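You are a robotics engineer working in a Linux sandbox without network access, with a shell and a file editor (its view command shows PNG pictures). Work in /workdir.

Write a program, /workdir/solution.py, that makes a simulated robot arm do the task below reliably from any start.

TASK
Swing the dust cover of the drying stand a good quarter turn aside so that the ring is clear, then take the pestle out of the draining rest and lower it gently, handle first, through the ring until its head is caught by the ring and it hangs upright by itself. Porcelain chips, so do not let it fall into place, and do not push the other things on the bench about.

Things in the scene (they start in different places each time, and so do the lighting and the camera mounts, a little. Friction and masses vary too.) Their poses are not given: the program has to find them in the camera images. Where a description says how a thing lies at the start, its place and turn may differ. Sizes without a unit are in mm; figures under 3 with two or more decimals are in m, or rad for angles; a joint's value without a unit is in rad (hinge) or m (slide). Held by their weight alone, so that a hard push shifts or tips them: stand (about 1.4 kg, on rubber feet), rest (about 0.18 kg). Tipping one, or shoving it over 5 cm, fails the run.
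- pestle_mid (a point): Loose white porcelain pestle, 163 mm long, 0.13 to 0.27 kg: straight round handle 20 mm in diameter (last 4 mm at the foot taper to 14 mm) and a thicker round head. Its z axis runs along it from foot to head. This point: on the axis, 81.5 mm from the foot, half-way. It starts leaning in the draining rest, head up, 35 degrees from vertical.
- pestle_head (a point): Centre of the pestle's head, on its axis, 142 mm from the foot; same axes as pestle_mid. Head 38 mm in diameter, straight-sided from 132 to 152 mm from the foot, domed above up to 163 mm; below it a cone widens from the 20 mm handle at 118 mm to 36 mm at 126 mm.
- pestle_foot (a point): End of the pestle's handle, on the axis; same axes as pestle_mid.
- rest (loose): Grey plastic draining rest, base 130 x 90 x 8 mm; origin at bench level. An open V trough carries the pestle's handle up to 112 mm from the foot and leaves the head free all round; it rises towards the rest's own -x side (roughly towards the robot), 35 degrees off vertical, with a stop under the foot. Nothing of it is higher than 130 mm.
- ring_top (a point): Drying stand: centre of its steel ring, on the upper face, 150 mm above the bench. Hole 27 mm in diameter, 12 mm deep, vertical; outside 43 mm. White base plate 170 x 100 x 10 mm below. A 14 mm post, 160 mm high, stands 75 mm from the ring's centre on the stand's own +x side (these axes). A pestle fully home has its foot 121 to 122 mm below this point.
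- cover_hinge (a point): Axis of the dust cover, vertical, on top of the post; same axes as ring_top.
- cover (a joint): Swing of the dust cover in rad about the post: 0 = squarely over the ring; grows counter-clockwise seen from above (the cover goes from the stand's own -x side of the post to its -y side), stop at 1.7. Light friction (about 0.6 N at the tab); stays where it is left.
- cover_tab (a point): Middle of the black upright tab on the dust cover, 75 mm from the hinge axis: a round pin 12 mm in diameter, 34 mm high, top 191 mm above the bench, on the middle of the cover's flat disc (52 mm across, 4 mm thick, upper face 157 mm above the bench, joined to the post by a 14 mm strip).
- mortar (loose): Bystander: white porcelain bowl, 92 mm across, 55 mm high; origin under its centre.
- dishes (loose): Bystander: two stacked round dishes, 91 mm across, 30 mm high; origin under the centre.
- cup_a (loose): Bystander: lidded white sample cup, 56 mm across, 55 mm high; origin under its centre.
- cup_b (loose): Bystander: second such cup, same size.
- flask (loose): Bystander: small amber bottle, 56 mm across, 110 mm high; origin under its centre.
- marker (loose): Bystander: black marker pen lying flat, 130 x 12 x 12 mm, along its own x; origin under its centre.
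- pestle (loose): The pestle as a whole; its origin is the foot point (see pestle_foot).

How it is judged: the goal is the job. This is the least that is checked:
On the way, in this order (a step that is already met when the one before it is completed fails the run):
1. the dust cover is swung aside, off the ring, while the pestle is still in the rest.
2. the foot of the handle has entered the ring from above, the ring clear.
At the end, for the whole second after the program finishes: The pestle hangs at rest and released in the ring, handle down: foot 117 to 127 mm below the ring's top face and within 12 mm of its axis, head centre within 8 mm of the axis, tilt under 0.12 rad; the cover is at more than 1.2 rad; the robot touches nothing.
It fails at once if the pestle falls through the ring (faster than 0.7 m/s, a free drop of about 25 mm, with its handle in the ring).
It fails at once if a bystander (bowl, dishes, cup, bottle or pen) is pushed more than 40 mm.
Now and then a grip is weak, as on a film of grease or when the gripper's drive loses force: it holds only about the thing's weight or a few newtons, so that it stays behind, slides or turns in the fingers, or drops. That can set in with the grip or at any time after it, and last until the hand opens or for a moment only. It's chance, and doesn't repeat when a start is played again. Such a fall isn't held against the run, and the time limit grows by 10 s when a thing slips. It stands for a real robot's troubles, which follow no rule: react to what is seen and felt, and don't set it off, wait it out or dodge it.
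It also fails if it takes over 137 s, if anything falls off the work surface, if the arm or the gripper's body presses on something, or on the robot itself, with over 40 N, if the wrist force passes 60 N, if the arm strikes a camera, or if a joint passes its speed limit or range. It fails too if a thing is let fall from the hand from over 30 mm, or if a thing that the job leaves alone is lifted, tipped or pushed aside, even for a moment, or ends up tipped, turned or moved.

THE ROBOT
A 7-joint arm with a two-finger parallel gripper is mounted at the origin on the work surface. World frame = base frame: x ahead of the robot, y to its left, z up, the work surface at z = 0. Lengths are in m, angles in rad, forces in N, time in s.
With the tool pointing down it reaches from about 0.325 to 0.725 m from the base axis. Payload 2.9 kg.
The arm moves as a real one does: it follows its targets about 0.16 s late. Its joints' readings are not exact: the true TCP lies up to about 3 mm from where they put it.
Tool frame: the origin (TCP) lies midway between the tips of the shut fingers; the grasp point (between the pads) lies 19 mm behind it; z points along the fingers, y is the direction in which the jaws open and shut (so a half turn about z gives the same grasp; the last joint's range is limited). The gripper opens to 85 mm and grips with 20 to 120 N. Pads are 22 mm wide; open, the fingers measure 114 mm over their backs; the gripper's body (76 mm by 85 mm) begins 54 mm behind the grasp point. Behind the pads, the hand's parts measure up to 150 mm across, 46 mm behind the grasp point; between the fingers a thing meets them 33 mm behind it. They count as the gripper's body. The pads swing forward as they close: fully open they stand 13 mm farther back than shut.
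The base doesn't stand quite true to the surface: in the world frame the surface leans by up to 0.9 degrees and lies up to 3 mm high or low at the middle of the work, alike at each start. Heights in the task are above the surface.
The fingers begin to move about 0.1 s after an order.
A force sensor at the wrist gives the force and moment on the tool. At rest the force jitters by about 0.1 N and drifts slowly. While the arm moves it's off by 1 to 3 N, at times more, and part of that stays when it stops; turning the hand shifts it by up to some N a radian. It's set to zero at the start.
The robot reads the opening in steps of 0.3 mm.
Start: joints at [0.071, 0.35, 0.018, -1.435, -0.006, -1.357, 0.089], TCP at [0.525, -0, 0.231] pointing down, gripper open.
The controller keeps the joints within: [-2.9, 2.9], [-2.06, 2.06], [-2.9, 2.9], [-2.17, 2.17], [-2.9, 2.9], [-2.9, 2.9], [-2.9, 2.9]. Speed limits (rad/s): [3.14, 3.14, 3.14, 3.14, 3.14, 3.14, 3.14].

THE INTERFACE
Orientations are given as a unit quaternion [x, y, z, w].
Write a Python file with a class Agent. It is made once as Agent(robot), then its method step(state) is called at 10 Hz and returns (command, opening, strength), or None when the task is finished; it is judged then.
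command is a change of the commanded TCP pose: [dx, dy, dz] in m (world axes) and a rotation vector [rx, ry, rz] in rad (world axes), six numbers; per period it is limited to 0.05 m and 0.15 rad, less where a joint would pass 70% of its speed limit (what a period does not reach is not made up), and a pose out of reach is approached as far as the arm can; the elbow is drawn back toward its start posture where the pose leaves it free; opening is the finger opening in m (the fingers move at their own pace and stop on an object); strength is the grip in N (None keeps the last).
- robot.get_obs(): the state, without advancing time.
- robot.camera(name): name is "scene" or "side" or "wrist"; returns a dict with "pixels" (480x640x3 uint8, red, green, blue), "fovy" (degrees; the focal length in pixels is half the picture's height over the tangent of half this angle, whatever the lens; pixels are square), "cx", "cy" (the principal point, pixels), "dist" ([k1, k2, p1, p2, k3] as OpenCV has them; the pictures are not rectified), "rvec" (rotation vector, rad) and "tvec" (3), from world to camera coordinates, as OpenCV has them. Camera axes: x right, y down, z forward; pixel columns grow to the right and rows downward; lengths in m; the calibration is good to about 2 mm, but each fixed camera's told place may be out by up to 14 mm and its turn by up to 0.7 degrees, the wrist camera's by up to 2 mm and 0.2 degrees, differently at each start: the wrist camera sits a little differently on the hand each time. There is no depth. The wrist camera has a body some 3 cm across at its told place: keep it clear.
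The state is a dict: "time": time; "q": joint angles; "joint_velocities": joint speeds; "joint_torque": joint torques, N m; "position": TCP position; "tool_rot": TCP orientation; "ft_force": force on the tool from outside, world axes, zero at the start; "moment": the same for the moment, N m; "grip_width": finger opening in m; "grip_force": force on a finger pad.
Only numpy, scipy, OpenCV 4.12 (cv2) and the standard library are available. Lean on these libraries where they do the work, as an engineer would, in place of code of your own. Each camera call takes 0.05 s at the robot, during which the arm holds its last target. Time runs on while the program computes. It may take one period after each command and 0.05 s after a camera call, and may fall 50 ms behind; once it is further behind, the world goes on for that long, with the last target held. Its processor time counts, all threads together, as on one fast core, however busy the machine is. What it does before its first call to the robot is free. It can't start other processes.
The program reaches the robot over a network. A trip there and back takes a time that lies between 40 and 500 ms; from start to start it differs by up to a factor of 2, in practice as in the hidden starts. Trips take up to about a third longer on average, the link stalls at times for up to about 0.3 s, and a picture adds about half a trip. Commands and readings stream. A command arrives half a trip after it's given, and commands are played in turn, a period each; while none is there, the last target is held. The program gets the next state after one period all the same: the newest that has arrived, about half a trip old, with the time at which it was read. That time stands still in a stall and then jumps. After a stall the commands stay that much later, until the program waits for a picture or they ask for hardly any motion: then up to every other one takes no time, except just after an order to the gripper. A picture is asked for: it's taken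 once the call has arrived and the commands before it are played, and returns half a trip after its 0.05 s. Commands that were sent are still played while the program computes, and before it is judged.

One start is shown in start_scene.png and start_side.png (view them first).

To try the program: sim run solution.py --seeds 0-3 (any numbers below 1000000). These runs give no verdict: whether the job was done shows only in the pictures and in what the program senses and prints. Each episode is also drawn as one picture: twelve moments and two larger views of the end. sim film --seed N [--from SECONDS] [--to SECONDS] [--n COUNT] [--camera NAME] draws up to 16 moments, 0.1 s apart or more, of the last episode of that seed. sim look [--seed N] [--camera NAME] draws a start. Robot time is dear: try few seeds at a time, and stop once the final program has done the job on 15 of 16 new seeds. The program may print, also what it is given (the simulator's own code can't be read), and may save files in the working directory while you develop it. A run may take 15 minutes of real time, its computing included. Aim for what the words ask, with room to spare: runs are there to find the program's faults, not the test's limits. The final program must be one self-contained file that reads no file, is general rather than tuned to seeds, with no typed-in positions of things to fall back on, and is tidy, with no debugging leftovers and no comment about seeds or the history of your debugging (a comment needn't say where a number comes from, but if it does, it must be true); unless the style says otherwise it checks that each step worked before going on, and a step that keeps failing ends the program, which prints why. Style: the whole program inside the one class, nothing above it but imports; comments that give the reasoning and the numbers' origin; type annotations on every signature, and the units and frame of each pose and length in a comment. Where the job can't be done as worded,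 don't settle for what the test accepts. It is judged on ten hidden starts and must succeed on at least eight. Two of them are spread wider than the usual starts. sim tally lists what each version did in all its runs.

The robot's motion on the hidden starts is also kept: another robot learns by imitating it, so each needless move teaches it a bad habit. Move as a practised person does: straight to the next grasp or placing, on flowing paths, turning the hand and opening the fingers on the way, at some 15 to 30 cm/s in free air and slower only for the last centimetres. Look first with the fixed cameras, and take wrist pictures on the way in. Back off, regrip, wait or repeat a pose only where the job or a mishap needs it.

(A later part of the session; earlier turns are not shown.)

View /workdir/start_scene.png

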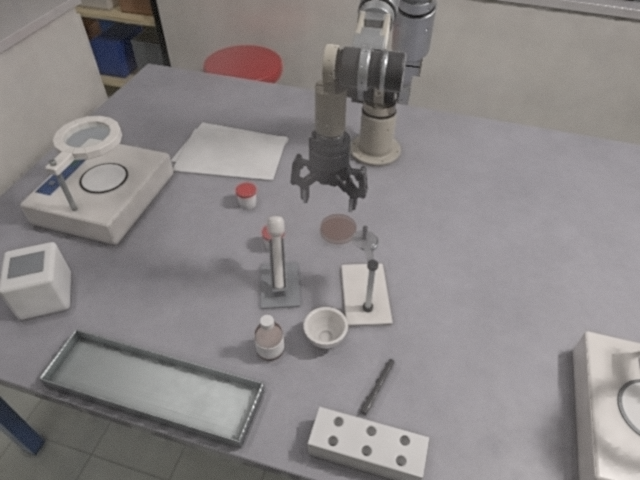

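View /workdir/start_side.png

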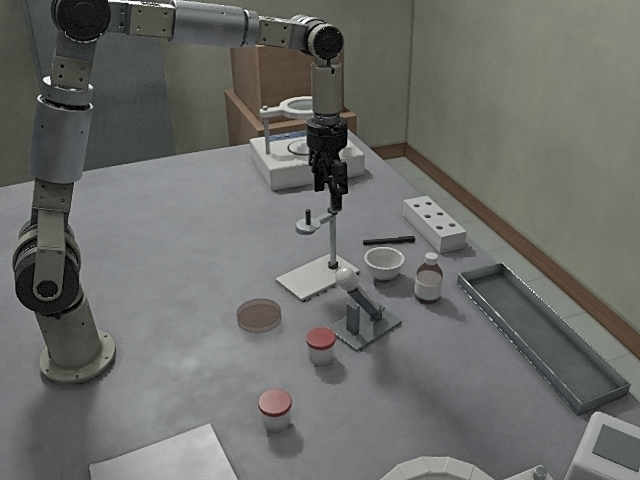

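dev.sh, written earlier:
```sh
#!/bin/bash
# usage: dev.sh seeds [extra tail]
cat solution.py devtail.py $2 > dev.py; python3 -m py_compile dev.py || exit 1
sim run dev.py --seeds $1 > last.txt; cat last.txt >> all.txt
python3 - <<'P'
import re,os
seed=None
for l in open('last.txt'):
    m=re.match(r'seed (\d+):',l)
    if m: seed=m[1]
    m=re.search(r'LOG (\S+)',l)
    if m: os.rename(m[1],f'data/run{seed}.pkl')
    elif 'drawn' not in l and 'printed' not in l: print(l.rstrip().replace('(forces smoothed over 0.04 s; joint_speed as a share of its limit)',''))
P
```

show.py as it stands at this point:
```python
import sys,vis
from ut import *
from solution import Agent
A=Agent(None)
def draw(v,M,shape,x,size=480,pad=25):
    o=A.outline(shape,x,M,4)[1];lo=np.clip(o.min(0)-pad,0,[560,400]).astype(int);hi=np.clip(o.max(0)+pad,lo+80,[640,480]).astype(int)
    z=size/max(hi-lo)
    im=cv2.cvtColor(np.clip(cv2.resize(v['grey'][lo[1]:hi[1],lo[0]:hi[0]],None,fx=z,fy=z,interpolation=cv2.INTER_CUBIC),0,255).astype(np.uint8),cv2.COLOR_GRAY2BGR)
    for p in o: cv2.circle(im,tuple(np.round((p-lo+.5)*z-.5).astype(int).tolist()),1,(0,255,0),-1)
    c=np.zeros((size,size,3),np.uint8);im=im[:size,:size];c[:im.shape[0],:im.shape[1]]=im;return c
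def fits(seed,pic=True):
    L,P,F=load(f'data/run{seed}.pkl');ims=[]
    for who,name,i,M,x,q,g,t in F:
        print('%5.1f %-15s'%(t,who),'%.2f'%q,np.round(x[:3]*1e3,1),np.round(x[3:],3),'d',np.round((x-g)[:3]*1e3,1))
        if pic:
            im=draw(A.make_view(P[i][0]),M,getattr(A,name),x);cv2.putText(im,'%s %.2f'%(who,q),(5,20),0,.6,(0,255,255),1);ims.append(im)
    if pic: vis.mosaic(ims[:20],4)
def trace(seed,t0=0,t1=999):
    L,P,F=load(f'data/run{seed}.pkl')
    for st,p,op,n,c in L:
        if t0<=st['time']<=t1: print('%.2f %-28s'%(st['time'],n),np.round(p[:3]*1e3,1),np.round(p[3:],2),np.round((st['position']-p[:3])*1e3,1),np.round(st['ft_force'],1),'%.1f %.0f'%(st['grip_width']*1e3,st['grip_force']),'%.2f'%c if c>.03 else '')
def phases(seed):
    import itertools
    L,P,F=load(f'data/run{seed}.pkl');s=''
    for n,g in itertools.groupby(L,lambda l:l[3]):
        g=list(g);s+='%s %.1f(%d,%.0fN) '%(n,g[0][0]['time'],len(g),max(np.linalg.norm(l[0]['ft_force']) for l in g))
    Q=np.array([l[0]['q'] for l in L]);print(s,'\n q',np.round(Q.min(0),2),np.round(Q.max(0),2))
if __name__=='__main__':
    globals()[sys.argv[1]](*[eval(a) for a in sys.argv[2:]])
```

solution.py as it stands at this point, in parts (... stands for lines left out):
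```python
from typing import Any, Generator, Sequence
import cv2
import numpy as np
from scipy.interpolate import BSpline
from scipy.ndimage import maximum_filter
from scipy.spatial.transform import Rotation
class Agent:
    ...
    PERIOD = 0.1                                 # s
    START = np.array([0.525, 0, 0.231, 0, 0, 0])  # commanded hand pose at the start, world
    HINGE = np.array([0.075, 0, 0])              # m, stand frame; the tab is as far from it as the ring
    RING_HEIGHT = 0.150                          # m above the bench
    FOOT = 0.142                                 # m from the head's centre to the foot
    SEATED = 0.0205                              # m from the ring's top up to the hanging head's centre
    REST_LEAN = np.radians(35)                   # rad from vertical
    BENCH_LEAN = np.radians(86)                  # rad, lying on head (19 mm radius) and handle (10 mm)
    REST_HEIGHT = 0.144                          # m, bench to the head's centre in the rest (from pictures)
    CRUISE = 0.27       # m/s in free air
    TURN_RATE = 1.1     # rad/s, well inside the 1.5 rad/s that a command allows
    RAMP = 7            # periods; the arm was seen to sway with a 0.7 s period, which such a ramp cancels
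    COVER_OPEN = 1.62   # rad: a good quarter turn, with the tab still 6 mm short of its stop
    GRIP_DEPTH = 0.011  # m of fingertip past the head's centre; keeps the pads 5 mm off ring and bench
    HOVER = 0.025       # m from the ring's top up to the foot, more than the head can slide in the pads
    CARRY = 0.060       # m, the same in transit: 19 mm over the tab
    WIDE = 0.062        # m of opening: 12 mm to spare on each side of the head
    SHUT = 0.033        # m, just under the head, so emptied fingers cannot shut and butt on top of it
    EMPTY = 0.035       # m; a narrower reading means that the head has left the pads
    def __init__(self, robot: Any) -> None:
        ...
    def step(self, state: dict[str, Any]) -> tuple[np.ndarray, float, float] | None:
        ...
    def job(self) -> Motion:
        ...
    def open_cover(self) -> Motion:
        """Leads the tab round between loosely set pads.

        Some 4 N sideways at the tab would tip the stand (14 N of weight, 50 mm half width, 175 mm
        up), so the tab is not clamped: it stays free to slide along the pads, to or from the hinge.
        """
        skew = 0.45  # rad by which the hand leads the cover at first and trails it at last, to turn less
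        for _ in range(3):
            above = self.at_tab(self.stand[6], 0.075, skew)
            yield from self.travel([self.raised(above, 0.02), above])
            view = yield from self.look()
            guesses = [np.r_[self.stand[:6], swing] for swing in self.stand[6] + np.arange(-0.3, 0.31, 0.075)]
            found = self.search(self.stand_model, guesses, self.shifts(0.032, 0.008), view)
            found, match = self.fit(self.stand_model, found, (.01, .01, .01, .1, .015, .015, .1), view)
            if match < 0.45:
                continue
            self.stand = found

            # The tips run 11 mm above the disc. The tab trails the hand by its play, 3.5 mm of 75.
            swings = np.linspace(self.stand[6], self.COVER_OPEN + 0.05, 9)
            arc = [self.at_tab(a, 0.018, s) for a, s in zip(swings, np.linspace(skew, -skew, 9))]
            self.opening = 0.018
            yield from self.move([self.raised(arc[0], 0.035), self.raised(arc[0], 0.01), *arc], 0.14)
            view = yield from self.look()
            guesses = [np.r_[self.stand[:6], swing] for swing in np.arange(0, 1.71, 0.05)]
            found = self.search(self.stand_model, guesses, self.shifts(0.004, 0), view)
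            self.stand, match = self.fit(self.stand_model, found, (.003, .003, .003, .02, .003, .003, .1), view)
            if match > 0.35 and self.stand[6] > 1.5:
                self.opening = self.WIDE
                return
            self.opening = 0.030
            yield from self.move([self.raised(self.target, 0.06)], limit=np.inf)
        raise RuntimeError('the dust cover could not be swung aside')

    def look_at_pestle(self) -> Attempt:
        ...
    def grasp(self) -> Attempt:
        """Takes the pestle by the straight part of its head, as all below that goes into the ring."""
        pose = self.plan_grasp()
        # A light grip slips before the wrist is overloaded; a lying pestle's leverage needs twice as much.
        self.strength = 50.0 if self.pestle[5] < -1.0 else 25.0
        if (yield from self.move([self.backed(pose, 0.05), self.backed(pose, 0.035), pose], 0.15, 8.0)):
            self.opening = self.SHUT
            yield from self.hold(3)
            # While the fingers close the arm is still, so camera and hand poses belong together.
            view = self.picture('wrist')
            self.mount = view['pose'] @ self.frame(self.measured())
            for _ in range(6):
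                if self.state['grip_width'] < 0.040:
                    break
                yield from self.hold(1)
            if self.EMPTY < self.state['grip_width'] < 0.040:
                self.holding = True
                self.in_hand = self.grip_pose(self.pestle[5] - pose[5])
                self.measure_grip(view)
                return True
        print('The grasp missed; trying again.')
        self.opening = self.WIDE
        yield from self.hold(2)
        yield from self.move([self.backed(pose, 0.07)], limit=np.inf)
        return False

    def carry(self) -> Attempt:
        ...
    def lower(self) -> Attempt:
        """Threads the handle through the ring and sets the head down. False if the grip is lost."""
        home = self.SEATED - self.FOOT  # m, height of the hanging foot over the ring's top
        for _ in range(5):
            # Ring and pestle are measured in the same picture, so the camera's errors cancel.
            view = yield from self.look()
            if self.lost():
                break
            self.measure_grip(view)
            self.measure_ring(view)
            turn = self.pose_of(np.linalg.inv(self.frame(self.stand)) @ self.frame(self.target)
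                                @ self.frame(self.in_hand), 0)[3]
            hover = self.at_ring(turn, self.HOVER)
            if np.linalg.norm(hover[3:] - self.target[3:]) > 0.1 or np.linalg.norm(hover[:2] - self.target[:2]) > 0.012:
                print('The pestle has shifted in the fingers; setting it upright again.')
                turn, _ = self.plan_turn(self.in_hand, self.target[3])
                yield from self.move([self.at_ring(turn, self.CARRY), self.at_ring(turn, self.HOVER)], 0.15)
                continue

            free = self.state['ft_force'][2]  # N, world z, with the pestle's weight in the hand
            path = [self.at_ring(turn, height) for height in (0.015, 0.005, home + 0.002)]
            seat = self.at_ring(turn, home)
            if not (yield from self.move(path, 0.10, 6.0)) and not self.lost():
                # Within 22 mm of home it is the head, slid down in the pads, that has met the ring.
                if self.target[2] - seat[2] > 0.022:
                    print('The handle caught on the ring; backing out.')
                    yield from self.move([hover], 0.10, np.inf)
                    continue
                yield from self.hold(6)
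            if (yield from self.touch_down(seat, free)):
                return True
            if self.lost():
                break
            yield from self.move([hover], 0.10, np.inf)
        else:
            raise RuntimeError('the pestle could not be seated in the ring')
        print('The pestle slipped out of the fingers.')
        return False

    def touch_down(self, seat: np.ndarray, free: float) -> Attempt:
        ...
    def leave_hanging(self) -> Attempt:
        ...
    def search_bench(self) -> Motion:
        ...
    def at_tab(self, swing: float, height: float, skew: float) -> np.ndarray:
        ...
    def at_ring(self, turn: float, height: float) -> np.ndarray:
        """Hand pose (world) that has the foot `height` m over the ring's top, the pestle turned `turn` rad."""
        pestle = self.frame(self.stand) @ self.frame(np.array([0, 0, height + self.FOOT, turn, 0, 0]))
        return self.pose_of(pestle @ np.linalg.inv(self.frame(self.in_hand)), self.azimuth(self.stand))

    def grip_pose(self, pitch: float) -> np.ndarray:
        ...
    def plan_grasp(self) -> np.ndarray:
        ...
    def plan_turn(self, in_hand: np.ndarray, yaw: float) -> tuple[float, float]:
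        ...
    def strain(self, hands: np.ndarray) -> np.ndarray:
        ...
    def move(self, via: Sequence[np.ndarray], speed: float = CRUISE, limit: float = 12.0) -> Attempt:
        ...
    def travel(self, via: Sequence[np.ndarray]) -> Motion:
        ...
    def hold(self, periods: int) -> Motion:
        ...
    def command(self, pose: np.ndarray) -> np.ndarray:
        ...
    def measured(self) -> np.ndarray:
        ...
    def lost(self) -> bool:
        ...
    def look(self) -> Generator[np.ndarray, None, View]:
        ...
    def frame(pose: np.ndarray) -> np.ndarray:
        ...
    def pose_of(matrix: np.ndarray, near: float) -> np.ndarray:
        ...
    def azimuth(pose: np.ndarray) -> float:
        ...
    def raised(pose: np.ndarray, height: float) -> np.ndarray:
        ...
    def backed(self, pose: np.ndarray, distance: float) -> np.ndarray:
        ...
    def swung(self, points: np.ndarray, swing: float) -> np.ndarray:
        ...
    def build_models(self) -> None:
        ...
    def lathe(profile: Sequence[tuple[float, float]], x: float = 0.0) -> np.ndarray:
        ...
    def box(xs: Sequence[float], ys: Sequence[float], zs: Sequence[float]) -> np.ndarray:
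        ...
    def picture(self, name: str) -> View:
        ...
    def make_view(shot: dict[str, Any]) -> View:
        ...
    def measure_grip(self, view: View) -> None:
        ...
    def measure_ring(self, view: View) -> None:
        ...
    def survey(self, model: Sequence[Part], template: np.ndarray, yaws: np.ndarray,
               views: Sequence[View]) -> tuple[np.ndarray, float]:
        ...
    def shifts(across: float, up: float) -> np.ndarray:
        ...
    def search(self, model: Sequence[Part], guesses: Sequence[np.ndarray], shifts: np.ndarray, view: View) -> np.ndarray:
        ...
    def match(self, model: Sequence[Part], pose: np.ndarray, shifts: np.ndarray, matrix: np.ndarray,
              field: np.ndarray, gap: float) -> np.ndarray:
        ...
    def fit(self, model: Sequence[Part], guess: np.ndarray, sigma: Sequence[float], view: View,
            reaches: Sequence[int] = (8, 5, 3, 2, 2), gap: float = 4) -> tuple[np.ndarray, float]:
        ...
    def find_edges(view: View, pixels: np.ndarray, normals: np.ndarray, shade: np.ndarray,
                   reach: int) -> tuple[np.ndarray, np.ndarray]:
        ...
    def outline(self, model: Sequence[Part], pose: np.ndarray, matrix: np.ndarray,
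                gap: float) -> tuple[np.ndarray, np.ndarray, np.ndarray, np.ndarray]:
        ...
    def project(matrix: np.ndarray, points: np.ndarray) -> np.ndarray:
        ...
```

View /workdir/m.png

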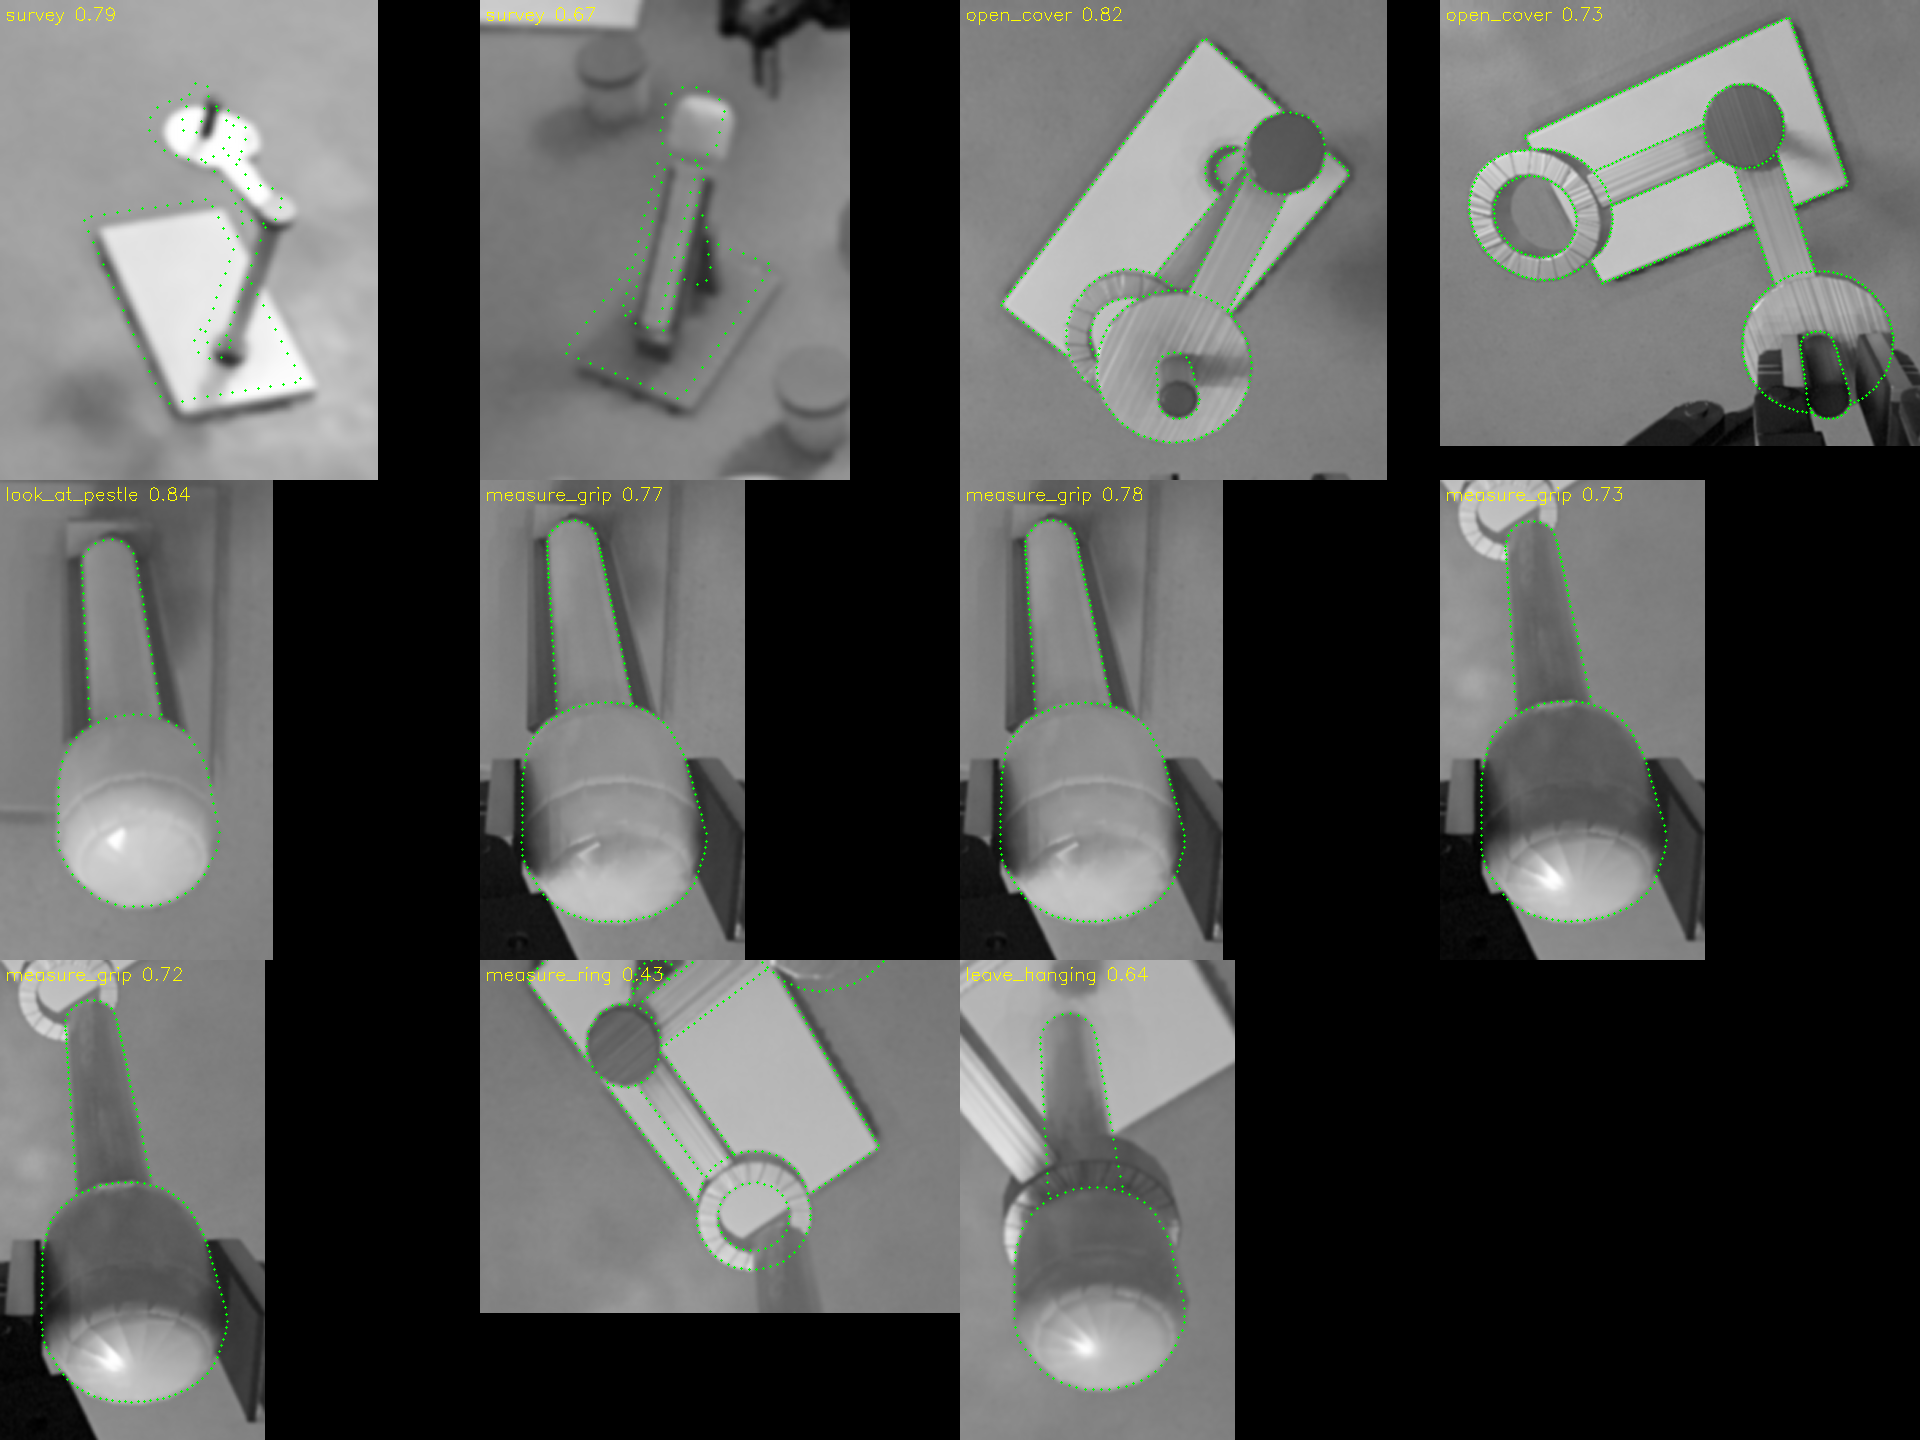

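```bash
cd /workdir; python3 show.py trace 1 4.2 6.3; python3 show.py trace 1 9 11.5;  python3 show.py trace 1 12.9 19; python3 show.py trace 0 9.5 11.2; python3 show.py trace 0 15.3 17.2; ls -t pics | head -2
```

```text
4.20 open_cover/move              [445.6 276.  165.9] [1.19 0.   0.  ] [-11.3   9.8  47.6] [ 0.1 -0.3  0.2] 18.1 0 
4.31 open_cover/move              [457.6 268.9 165.6] [1.26 0.   0.  ] [-25.8  20.3  38.6] [0.8 0.2 0. ] 18.1 0 
4.40 open_cover/move              [470.7 264.2 165.4] [1.33 0.   0.  ] [-40.3  27.1  29.1] [-0.   0.5  0.9] 18.1 0 
4.51 open_cover/move              [484.5 261.9 165.3] [1.4 0.  0. ] [-54.9  30.1  16.3] [-0.2  0.8 -0.2] 18.1 0 
4.60 open_cover/move              [496.4 262.1 165.1] [1.46 0.   0.  ] [-64.6  27.4   8.2] [0.2 0.1 0.1] 18.1 0 
4.70 open_cover/move              [506.3 263.6 165.1] [1.51 0.   0.  ] [-69.6  19.6   3.2] [-0.3  0.3  0.5] 18.1 0 
4.80 open_cover/move              [513.9 266.  165. ] [1.55 0.   0.  ] [-69.9   9.   -1.1] [-1.8 -0.2  1. ] 18.1 1 
4.90 open_cover/move              [519.5 268.1 165. ] [1.58 0.   0.  ] [-63.4   0.7  -2.3] [-2.1 -0.4  0.4] 18.1 1 
5.02 open_cover/move              [523.2 269.6 165. ] [1.6 0.  0. ] [-51.5  -6.8  -2.8] [-1.3 -1.2  0.9] 18.1 1 
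5.11 open_cover/move              [525.  270.4 165. ] [1.61 0.   0.  ] [-41.7  -9.9  -3. ] [-0.8 -0.3  0.3] 18.1 1 
5.21 look_at_pestle/travel/move   [525.  270.3 168.7] [ 1.61  0.   -0.  ] [-29.9 -10.9  -6.8] [-0.4  0.   0.3] 18.1 0 0.07
5.88 look_at_pestle/travel/move   [524.9 269.5 176.1] [ 1.61  0.   -0.  ] [ -0.3   0.4 -11.3] [-0.4 -0.1 -0.2] 18.1 0 
5.98 look_at_pestle/travel/move   [524.3 266.6 186.9] [ 1.6  0.  -0. ] [ -0.1   5.  -21.7] [-0.6 -0.  -0. ] 18.1 0 
6.08 look_at_pestle/travel/move   [522.9 259.7 199.9] [ 1.56  0.   -0.01] [  0.4  14.  -34.6] [-0.3  1.   0.3] 18.1 0 
6.19 look_at_pestle/travel/move   [520.4 247.  213.1] [ 1.5   0.   -0.02] [  3.4  25.7 -47.5] [-0.1  0.5 -0.3] 18.4 0 
6.28 look_at_pestle/travel/move   [516.7 228.7 224.3] [ 1.41  0.   -0.03] [  7.2  43.9 -57. ] [-0.1  0.4 -0.3] 31.2 0 
9.00 grasp/move                   [ 457.5 -109.   188.5] [-0.23  0.   -0.26] [ 1.8 -2.9 13.5] [-0.2 -0.3 -0. ] 62.1 0 
9.09 grasp/move                   [ 456.7 -107.5  180.2] [-0.23  0.   -0.26] [ 2.9 -3.1 21.4] [-0.1 -0.4 -0.1] 62.1 0 
9.21 grasp/move                   [ 457.2 -106.6  169.6] [-0.23  0.   -0.26] [ 2.5 -3.4 31.2] [-0.1 -0.4  0.5] 62.1 0 
9.31 grasp/move                   [ 459.8 -107.3  159.3] [-0.23  0.   -0.26] [-0.5 -3.  39.9] [ 0.  -0.   0.2] 62.1 0 
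9.38 grasp/move                   [ 462.5 -107.9  149.1] [-0.23  0.   -0.26] [-3.5 -2.2 47.9] [-0.5 -0.3  0.3] 62.1 0 
9.51 grasp/move                   [ 464.6 -108.4  140.9] [-0.23  0.   -0.26] [-6.6 -0.8 49.7] [-0.1 -0.2  0.3] 62.1 0 
9.60 grasp/move                   [ 466.2 -108.7  134.7] [-0.23  0.   -0.26] [-8.8  0.3 49.1] [-0.2  0.3  0.6] 62.1 0 
9.70 grasp/move                   [ 467.2 -109.   130.6] [-0.23  0.   -0.26] [-9.7  0.8 44.3] [ 0.1 -0.1  0.6] 62.1 0 
9.81 grasp/move                   [ 467.8 -109.1  128.5] [-0.23  0.   -0.26] [-8.5  0.9 35.5] [ 0.2 -0.5  0.8] 62.1 0 
9.90 grasp/hold                   [ 467.8 -109.1  128.5] [-0.23  0.   -0.26] [-6.5  0.9 26.4] [-0.3 -0.2 -0.2] 62.1 0 
9.98 grasp/hold                   [ 467.8 -109.1  128.5] [-0.23  0.   -0.26] [-4.8  0.7 18.9] [ 0.1  0.  -0.5] 62.1 0 
10.06 grasp/hold                   [ 467.8 -109.1  128.5] [-0.23  0.   -0.26] [-3.3  0.4 13.2] [0.5 0.1 0.2] 62.1 0 
10.16 carry/move                   [ 467.8 -109.1  132. ] [-0.23  0.   -0.26] [-1.9  0.2  3.7] [-0.  -0.4  0.3] 62.1 0 0.04
10.76 carry/move                   [ 467.8 -109.   139. ] [-0.23  0.   -0.26] [ 0.4 -0.5 -9.6] [-2.  -0.2  5.6] 37.1 26 
10.88 carry/move                   [ 467.7 -108.6  149.4] [-0.23  0.   -0.26] [  0.5  -1.  -20. ] [-1.6 -0.3  5.6] 37.1 26 
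10.95 carry/move                   [ 467.6 -107.6  163.2] [-0.23  0.   -0.26] [  0.6  -1.9 -33.8] [-1.5 -0.3  5.5] 37.1 26 
11.08 carry/move                   [ 467.3 -105.6  180.5] [-0.23  0.   -0.25] [  0.8  -4.  -51.1] [-2.  -0.2  6.2] 37.1 26 
11.17 carry/move                   [ 466.9 -101.7  201. ] [-0.23  0.   -0.25] [  1.2  -7.7 -71.7] [ 1.2 -1.2  3.2] 37.1 26 
11.29 carry/move                   [466.1 -95.2 224.4] [-0.23  0.   -0.24] [ -2.8 -13.  -92.2] [-0.7  0.1 -2.9] 37.1 26 
11.37 carry/move                   [464.9 -85.9 246.8] [-0.23  0.   -0.22] [  -0.2  -22.3 -107.4] [ 0.7  0.  -1.6] 37.1 26 
11.48 carry/move                   [463.4 -73.6 267.8] [-0.23  0.   -0.21] [   2.6  -34.1 -114.5] [ 0.1 -0.3 -2.5] 37.1 26 
12.98 carry/move                   [422.2 262.2 329.9] [-0.23  0.02  0.3 ] [  18.  -135.5   11.9] [ 0.9 -1.3 -1.3] 37.1 26 
13.04 carry/move                   [420.1 278.9 325.6] [-0.23  0.02  0.32] [  18.3 -138.2   15.9] [-0.4 -0.  -1. ] 37.1 26 
13.18 carry/move                   [418.5 291.7 320.5] [-0.23  0.02  0.34] [  15.9 -116.7   19.8] [ 0.1  0.5 -1.3] 37.1 26 
13.28 carry/move                   [417.4 300.2 314.6] [-0.23  0.03  0.35] [  14.1 -101.    24.2] [ 0.7  0.6 -1.9] 37.1 26 
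13.38 carry/move                   [417.  303.9 308.8] [-0.23  0.03  0.36] [ 11.7 -80.8  27.8] [-0.1  0.5 -2.4] 37.1 26 
13.48 carry/move                   [416.9 304.5 305.4] [-0.23  0.03  0.36] [  9.1 -59.3  28.1] [-0.6 -0.5 -1.8] 37.1 26 
13.58 lower/move                   [416.9 304.9 304.1] [-0.23  0.03  0.36] [  6.6 -40.7  25.7] [-0.6 -0.1 -2. ] 37.1 26 0.07
14.24 lower/move                   [416.9 305.6 301.4] [-0.23  0.02  0.36] [ 0.8 -1.1  5.8] [ 0.2 -0.  -1.7] 37.1 26 
14.39 lower/move                   [417.  306.6 297.4] [-0.23  0.02  0.35] [ 0.3 -2.1  9. ] [ 0.  -0.2 -1.9] 37.1 26 
14.47 lower/move                   [417.  307.6 292. ] [-0.23  0.02  0.35] [ 0.1 -3.1 14.2] [-0.1 -0.  -2.1] 37.1 26 
14.58 lower/move                   [417.  307.8 285. ] [-0.23  0.02  0.35] [ 0.1 -3.3 20.8] [-0.1 -0.1 -2. ] 37.1 26 
14.68 lower/move                   [416.9 307.9 276.7] [-0.23  0.02  0.35] [-0.1 -3.  28.2] [ 0.3 -0.1 -1.9] 37.1 26 
14.78 lower/move                   [416.9 308.  267. ] [-0.23  0.02  0.35] [-0.3 -2.2 35.8] [ 0.4 -0.3 -2. ] 37.1 26 
14.88 lower/move                   [416.9 308.2 257.4] [-0.23  0.02  0.35] [-0.7 -0.6 42. ] [ 0.3 -0.2 -1.4] 37.1 26 
14.98 lower/move                   [416.8 308.3 247.7] [-0.23  0.02  0.35] [-1.2  0.9 47.1] [ 0.  -0.  -1.5] 37.1 26 
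15.09 lower/move                   [416.8 308.5 238. ] [-0.23  0.02  0.35] [-0.6  0.4 50.3] [ 0.2 -0.7 -1.3] 37.1 26 
15.17 lower/move                   [416.7 308.6 228.3] [-0.23  0.02  0.35] [-0.3  0.  54.4] [-0.  -0.4 -1.9] 37.1 26 
15.28 lower/move                   [416.7 308.8 218.6] [-0.23  0.02  0.35] [-0.  -0.3 54.8] [-0.1  0.3 -2.2] 37.1 26 
15.38 lower/move                   [416.7 308.9 208.9] [-0.23  0.02  0.35] [ 0.1 -0.4 54.4] [ 0.6 -0.8 -1.7] 37.1 26 
15.47 lower/move                   [416.6 309.1 199.2] [-0.23  0.02  0.35] [ 0.2 -0.6 55.3] [ 0.2 -0.6 -1.6] 37.1 26 
15.53 lower/move                   [416.6 309.2 189.5] [-0.23  0.02  0.35] [ 0.2 -0.7 59.3] [-0.1  0.1 -2. ] 37.1 26 
15.68 lower/move                   [416.5 309.3 181.2] [-0.23  0.02  0.35] [ 0.2 -0.6 53.1] [-0.1  0.2 -2.5] 37.1 26 
15.79 lower/move                   [416.5 309.4 174.3] [-0.23  0.02  0.35] [ 0.2 -0.6 49.6] [ 0.1  0.  -2.3] 37.1 26 
15.88 lower/move                   [416.5 309.5 168.8] [-0.23  0.02  0.35] [ 0.2 -0.6 47. ] [-0.2 -0.5 -1.9] 37.1 26 
15.98 lower/move                   [416.5 309.6 164.6] [-0.23  0.02  0.35] [ 0.2 -0.6 41.1] [-0.  -0.5 -1.9] 37.1 26 
16.08 lower/move                   [416.5 309.6 161.9] [-0.23  0.02  0.35] [ 0.2 -0.4 35. ] [-0.1 -0.9 -2.4] 37.1 26 
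16.17 lower/move                   [416.5 309.7 160.5] [-0.23  0.02  0.35] [ 0.2 -0.4 29.1] [-0.1  0.4 -1.8] 37.1 26 
16.27 lower/touch_down             [416.5 309.7 160.1] [-0.23  0.02  0.35] [ 0.1 -0.3 21.6] [ 0.1  0.5 -2.3] 37.1 26 
16.38 lower/touch_down             [416.5 309.7 159.7] [-0.23  0.02  0.35] [ 0.  -0.1 14.7] [ 0.1 -0.4 -1.9] 37.1 26 
16.48 lower/touch_down             [416.5 309.7 159.3] [-0.23  0.02  0.35] [ 0.  -0.1  9.5] [-0.2 -0.4 -2.3] 37.1 26 
16.58 lower/touch_down             [416.5 309.7 158.9] [-0.23  0.02  0.35] [ 0.  -0.1  6.1] [-0.  -0.2 -2.2] 37.1 26 
16.68 lower/touch_down             [416.5 309.7 158.5] [-0.23  0.02  0.35] [ 0.  -0.1  4.2] [-0.1 -0.2 -1.9] 37.1 26 
16.78 lower/touch_down             [416.5 309.7 158.1] [-0.23  0.02  0.35] [ 0.1 -0.1  3.1] [-0.1 -0.2 -2. ] 37.1 26 
16.88 lower/touch_down             [416.5 309.7 157.7] [-0.23  0.02  0.35] [ 0.1 -0.2  2.9] [-0.  -0.5 -1.5] 37.1 26 
16.98 lower/touch_down             [416.5 309.7 160.1] [-0.23  0.02  0.35] [ 0.2 -0.4  0. ] [-0.1 -1.2 -0.4] 37.1 26 
17.08 lower/touch_down/hold        [416.5 309.7 160.1] [-0.23  0.02  0.35] [ 0.4 -0.8 -0.4] [-0.2 -1.5  0.3] 37.1 26 
17.15 leave_hanging/hold           [416.5 309.7 160.1] [-0.23  0.02  0.35] [ 0.5 -0.9 -0.6] [-0.5 -1.3  1.6] 37.1 26 
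17.28 leave_hanging/move           [417.4 309.4 162.8] [-0.23  0.02  0.35] [-0.5 -0.7 -3.4] [-0.1 -1.4  4.3] 37.1 26 
17.34 leave_hanging/move           [419.3 308.8 168.2] [-0.23  0.02  0.35] [-2.5 -0.2 -8.8] [-0.1 -1.3  5.2] 37.1 26 
17.48 leave_hanging/move           [422.2 308.  176.2] [-0.23  0.02  0.35] [ -5.3   0.6 -16.9] [-0.2 -0.7  5.4] 37.1 26 
17.58 leave_hanging/move           [425.  307.1 184.3] [-0.23  0.02  0.35] [ -8.1   1.5 -24.9] [ 0.1 -1.1  5.3] 37.1 26 
17.68 leave_hanging/move           [427.9 306.3 192.3] [-0.23  0.02  0.35] [-10.8   2.8 -33.5] [-1.9 -1.8 -0.4] 46.6 0 
17.78 leave_hanging/move           [430.7 305.4 200.3] [-0.23  0.02  0.35] [-15.1   3.7 -41.2] [ 0.  -0.1 -0.9] 60.9 0 
17.89 leave_hanging/move           [433.6 304.6 208.4] [-0.23  0.02  0.35] [-17.2   4.6 -45.3] [ 0.3  0.2 -0.1] 62.1 0 
17.95 leave_hanging/move           [435.5 304.  213.7] [-0.23  0.02  0.35] [-17.8   5.3 -47.2] [-0.1  0.1 -0.5] 62.1 0 
18.09 leave_hanging/move           [436.4 303.8 216.4] [-0.23  0.02  0.35] [-14.2   4.  -40. ] [ 0.7 -0.6 -0.1] 62.1 0 
18.18                              [436.4 303.8 216.4] [-0.23  0.02  0.35] [-11.7   3.7 -32.8] [ 0.3 -0.1 -0.1] 62.1 0 
9.53 grasp/move                   [526.7 173.  133. ] [ 0.3   0.   -0.26] [-9.8 -3.  37.9] [ 0.1 -0.3 -0.2] 62.1 0 
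9.64 grasp/move                   [527.1 173.2 131.2] [ 0.3   0.   -0.26] [-5.1 -1.3 31.2] [ 1.2 -0.7  0.7] 62.1 0 
9.71 grasp/hold                   [527.1 173.2 131.2] [ 0.3   0.   -0.26] [-4.  -1.  25.5] [-0.4 -0.3 -0.5] 62.1 0 
9.84 grasp/hold                   [527.1 173.2 131.2] [ 0.3   0.   -0.26] [-2.5 -0.7 15.7] [-0.1 -0.   0.3] 62.1 0 
9.94 grasp/hold                   [527.1 173.2 131.2] [ 0.3   0.   -0.26] [-1.5 -0.3  9.5] [-0.4  0.  -0.3] 62.1 0 
10.04 carry/move                   [527.1 173.2 134.7] [ 0.3   0.   -0.26] [-0.8 -0.1  1.4] [-0.4  0.2 -0.3] 62.1 0 0.04
10.62 carry/move                   [527.1 173.  141.8] [ 0.3   0.   -0.26] [ -0.1  -0.3 -10. ] [-0.7 -0.4  6.9] 37.1 27 
10.71 carry/move                   [527.1 172.7 152.4] [ 0.3   0.   -0.26] [ -0.1   0.2 -20.6] [-0.7 -0.4  6.8] 37.1 27 
10.82 carry/move                   [527.  171.7 166.4] [ 0.3   0.   -0.26] [  0.    1.1 -34.6] [-0.5 -0.4  6.8] 37.1 27 
10.91 carry/move                   [526.7 169.8 184. ] [ 0.3   0.   -0.26] [  0.2   3.  -52.2] [ 0.6 -0.3  5.7] 37.1 27 
11.02 carry/move                   [526.3 166.1 204.8] [ 0.3   0.   -0.25] [ -1.3   6.3 -72.8] [-0.6 -0.7 -0.9] 37.1 26 
11.12 carry/move                   [525.5 159.6 228.6] [ 0.3   0.   -0.24] [ -1.5  12.4 -91.2] [-0.6 -0.7 -3.9] 36.8 30 
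15.32 lower/move                   [ 486.  -170.7  163.4] [0.3  0.02 0.33] [ 0.2 -0.6 43.1] [-0.5 -0.3 -2.8] 36.8 30 
15.41 lower/move                   [ 486.  -170.6  159.3] [0.3  0.02 0.33] [ 0.2 -0.6 38.2] [-0.2 -0.5 -2. ] 36.8 30 
15.51 lower/move                   [ 486.  -170.5  156.5] [0.3  0.02 0.33] [ 0.1 -0.5 31.4] [-0.3 -0.3 -2.6] 36.8 30 
15.62 lower/move                   [ 486.  -170.5  155.2] [0.3  0.02 0.33] [ 0.1 -0.4 23. ] [ 0.7  0.  -2.5] 36.8 30 
15.72 lower/touch_down             [ 486.  -170.5  154.8] [0.3  0.02 0.33] [-0.  -0.4 16.3] [ 0.4 -0.  -2.4] 36.8 30 
15.82 lower/touch_down             [ 486.  -170.5  154.4] [0.3  0.02 0.33] [-0.1 -0.4 11. ] [-0.2 -0.  -2.7] 36.8 30 
15.93 lower/touch_down             [ 486.  -170.5  154. ] [0.3  0.02 0.33] [-0.2 -0.4  7.1] [-0.1  0.2 -3.1] 36.8 30 
16.02 lower/touch_down             [ 486.  -170.5  153.6] [0.3  0.02 0.33] [-0.3 -0.3  4.6] [-0.1 -0.3 -2.5] 36.8 30 
16.09 lower/touch_down             [ 486.  -170.5  153.2] [0.3  0.02 0.33] [-0.3 -0.3  3.7] [-0.1  0.1 -2.5] 36.8 30 
16.22 lower/touch_down             [ 486.  -170.5  152.8] [0.3  0.02 0.33] [-0.1  0.3  2.8] [-0.2 -0.2 -2.5] 36.8 30 
16.32 lower/touch_down             [ 486.  -170.5  155. ] [0.3  0.02 0.33] [0.2 0.7 0. ] [-0.3 -1.  -0.9] 36.8 30 
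16.40 lower/touch_down/hold        [ 486.  -170.5  155. ] [0.3  0.02 0.33] [ 0.2  0.6 -0.3] [-0.4 -1.5 -0.3] 36.8 30 
16.50 leave_hanging/hold           [ 486.  -170.5  155. ] [0.3  0.02 0.33] [ 0.1  0.1 -0.6] [ 0.4 -1.1 -0.3] 36.8 30 
16.60 leave_hanging/move           [ 486.9 -170.3  157.7] [0.3  0.02 0.33] [-0.8 -0.7 -3.8] [ 1.  -0.8  1.3] 36.8 30 
16.73 leave_hanging/move           [ 488.7 -169.9  163.1] [0.3  0.02 0.33] [-2.5 -1.  -9.2] [ 0.4 -1.1  1.7] 36.8 30 
16.82 leave_hanging/move           [ 491.4 -169.2  171.2] [0.3  0.02 0.33] [ -5.2  -1.7 -17.4] [ 0.1 -1.1  1.9] 36.8 30 
16.92 leave_hanging/move           [ 494.1 -168.6  179.3] [0.3  0.02 0.33] [ -7.9  -2.3 -25.5] [ 0.1 -1.4  0.3] 37.4 13 
17.01 leave_hanging/move           [ 496.9 -167.9  187.5] [0.3  0.02 0.33] [-11.1  -2.2 -33.5] [ 0.  -0.6  0.4] 49.9 0 
17.10 leave_hanging/move           [ 499.6 -167.3  195.6] [0.3  0.02 0.33] [-14.8  -1.1 -41.2] [-0.6  0.4  0. ] 61.5 0 
film_38_1.png
film_38_0.png
```

```bash
cd /workdir; python3 - <<'E'
s=open('solution.py').read()
def rep(a,b):
    global s
    assert s.count(a)==1,a
    s=s.replace(a,b)
rep("""*arc], 0.14)
""","""*arc], 0.14)
            yield from self.hold(2)  # the arm is 0.16 s behind its target
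""")
rep("""            self.opening = self.SHUT
""","""            yield from self.hold(2)  # the arm is 0.16 s behind its target
            self.opening = self.SHUT
""")
rep('''        """Hand pose (world) that has the foot `height` m over the ring's top, the pestle turned `turn` rad."""
        pestle = self.frame(self.stand) @ self.frame(np.array([0, 0, height + self.FOOT, turn, 0, 0]))
''','''        """Hand pose (world) that has the foot `height` m over the ring's top, the pestle turned `turn` rad."""
        # The hand's own angle error is about as large as the bench's lean, so half of the lean seen is believed.
        axis = self.stand[:6] * (1, 1, 1, 1, 0.5, 0.5)
        pestle = self.frame(axis) @ self.frame(np.array([0, 0, height + self.FOOT, turn, 0, 0]))
''')
rep("home + 0.002)","home + 0.0025)")
open('solution.py','w').write(s)
E
cat >> show.py <<'E'
E
python3 - <<'E'
s=open('/workdir/show.py').read()
s=s.replace("if __name__","""def summ(*seeds):
  for seed in seeds:
    L,P,F=load(f'data/run{seed}.pkl')
    def fm(n): return max([np.linalg.norm(l[0]['ft_force']) for l in L if l[3].startswith(n)] or [0])
    qs=' '.join('%.2f'%f[5] for f in F);st=[f for f in F if f[0]=='measure_ring'];oc=[f for f in F if f[0]=='open_cover']
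    s='%d %s | cov %.2f F %.0f %.0f %.0f %.0f'%(seed,qs,oc[-1][4][6],fm('open'),max(fm('grasp'),fm('carry')),fm('lower'),fm('leave'))
    td=[i for i,l in enumerate(L) if l[3]=='lower/touch_down/hold']
    if td:
        i=td[-1];j=i
        while L[j-1][3].startswith('lower/touch'): j-=1
        f0=np.mean([l[0]['ft_force'] for l in L[j-5:j]],0);f=L[i+3][0]['ft_force']-f0
        s+=' contact %+.1f'%((L[i][1][2]-L[j-1][1][2]+.0025)*1e3)+str(np.round(f,1))
        g=[f for f in F if f[0]=='measure_grip'];s+=' inh'+str(np.round((g[-2][4]-g[0][4])[[0,1,2,5]]*1e3))+' pitch %.2f'%g[0][4][5]
    Q=np.array([l[0]['q'] for l in L]);print(s,'q4 %.2f %.2f'%(Q[:,3].min(),Q[:,3].max()),'waits',sum('look/hold' in l[3] for l in L))
if __name__""")
open('/workdir/show.py','w').write(s)
E
./dev.sh 2-9; python3 show.py summ 2 3 4 5 6 7 8 9
```

```text
seed 2: ran (22.55 s, 0.57 s of it while the program computed)
  peaks : {'wrist_N': 10.35, 'joint_speed': 0.39}
    Done: the pestle hangs in the ring.
seed 3: ran (21.98 s, 0.56 s of it while the program computed)
  peaks : {'wrist_N': 9.19, 'joint_speed': 0.27}
    Done: the pestle hangs in the ring.
seed 4: ran (20.17 s, 0.57 s of it while the program computed)
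  peaks : {'wrist_N': 7.8, 'joint_speed': 0.6}
    Done: the pestle hangs in the ring.
seed 5: ran (20.69 s, 0.61 s of it while the program computed)
  peaks : {'wrist_N': 7.66, 'joint_speed': 0.3}
    Done: the pestle hangs in the ring.
seed 6: ran (22.44 s, 0.57 s of it while the program computed)
  peaks : {'wrist_N': 16.63, 'joint_speed': 0.41}
    Done: the pestle hangs in the ring.
seed 7: ran (22.39 s, 0.56 s of it while the program computed)
  peaks : {'wrist_N': 7.92, 'joint_speed': 0.34}
    Done: the pestle hangs in the ring.
seed 8: ran (21.45 s, 0.53 s of it while the program computed)
  peaks : {'wrist_N': 11.86, 'joint_speed': 0.63}
    Done: the pestle hangs in the ring.
seed 9: ran (22.41 s, 0.51 s of it while the program computed)
  peaks : {'wrist_N': 9.88, 'joint_speed': 0.33}
    Done: the pestle hangs in the ring.
8 run
2 0.82 0.60 0.86 0.73 0.81 0.78 0.78 0.70 0.69 0.49 0.60 | cov 1.60 F 3 3 3 10 contact +0.8[-0.   0.4  9.9] inh[-0. -0. -0. -4.] pitch -0.35 q4 -1.72 -0.88 waits 0
3 0.79 0.60 0.86 0.71 0.82 0.77 0.77 0.66 0.65 0.46 0.64 | cov 1.58 F 2 9 3 7 contact +0.3[ 0.5 -0.6  9.4] inh[-1.  0. -1. 26.] pitch -0.35 q4 -1.47 -0.76 waits 0
4 0.80 0.62 0.85 0.75 0.87 0.74 0.74 0.64 0.67 0.58 0.62 | cov 1.60 F 2 3 3 8 contact +0.9[-1.1 -0.5  7.9] inh[-0. -0. -1. -4.] pitch -0.26 q4 -1.97 -0.75 waits 1
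5 0.83 0.49 0.81 0.71 0.87 0.71 0.71 0.54 0.53 0.46 0.69 | cov 1.58 F 3 8 2 7 contact +2.1[ 0.5 -0.8  8.7] inh[ 0.  0.  0. -1.] pitch -0.35 q4 -1.70 -1.30 waits 1
6 0.75 0.55 0.79 0.77 0.78 0.74 0.75 0.71 0.73 0.51 0.61 | cov 1.60 F 2 3 6 17 contact +1.9[ 0.5 -0.2 14.8] inh[0. 0. 0. 8.] pitch -0.35 q4 -1.78 -1.28 waits 0
7 0.85 0.70 0.86 0.72 0.76 0.81 0.82 0.64 0.57 0.74 0.69 | cov 1.58 F 2 3 3 8 contact +1.1[3.2 1.8 8.5] inh[ 1.  0.  1. -4.] pitch -0.09 q4 -1.75 -0.87 waits 0
8 0.81 0.68 0.91 0.77 0.78 0.76 0.77 0.62 0.64 0.40 0.68 | cov 1.58 F 4 4 3 11 contact +1.0[-1.5 -0.5 10.3] inh[-0. -0. -1.  3.] pitch -0.35 q4 -1.86 -1.08 waits 1
9 0.79 0.62 0.76 0.69 0.78 0.73 0.73 0.60 0.65 0.54 0.65 | cov 1.60 F 2 10 3 6 contact +0.1[-1.4 -1.3  7.6] inh[ 0.  0. -0.  2.] pitch -0.35 q4 -1.54 -0.88 waits 0
```

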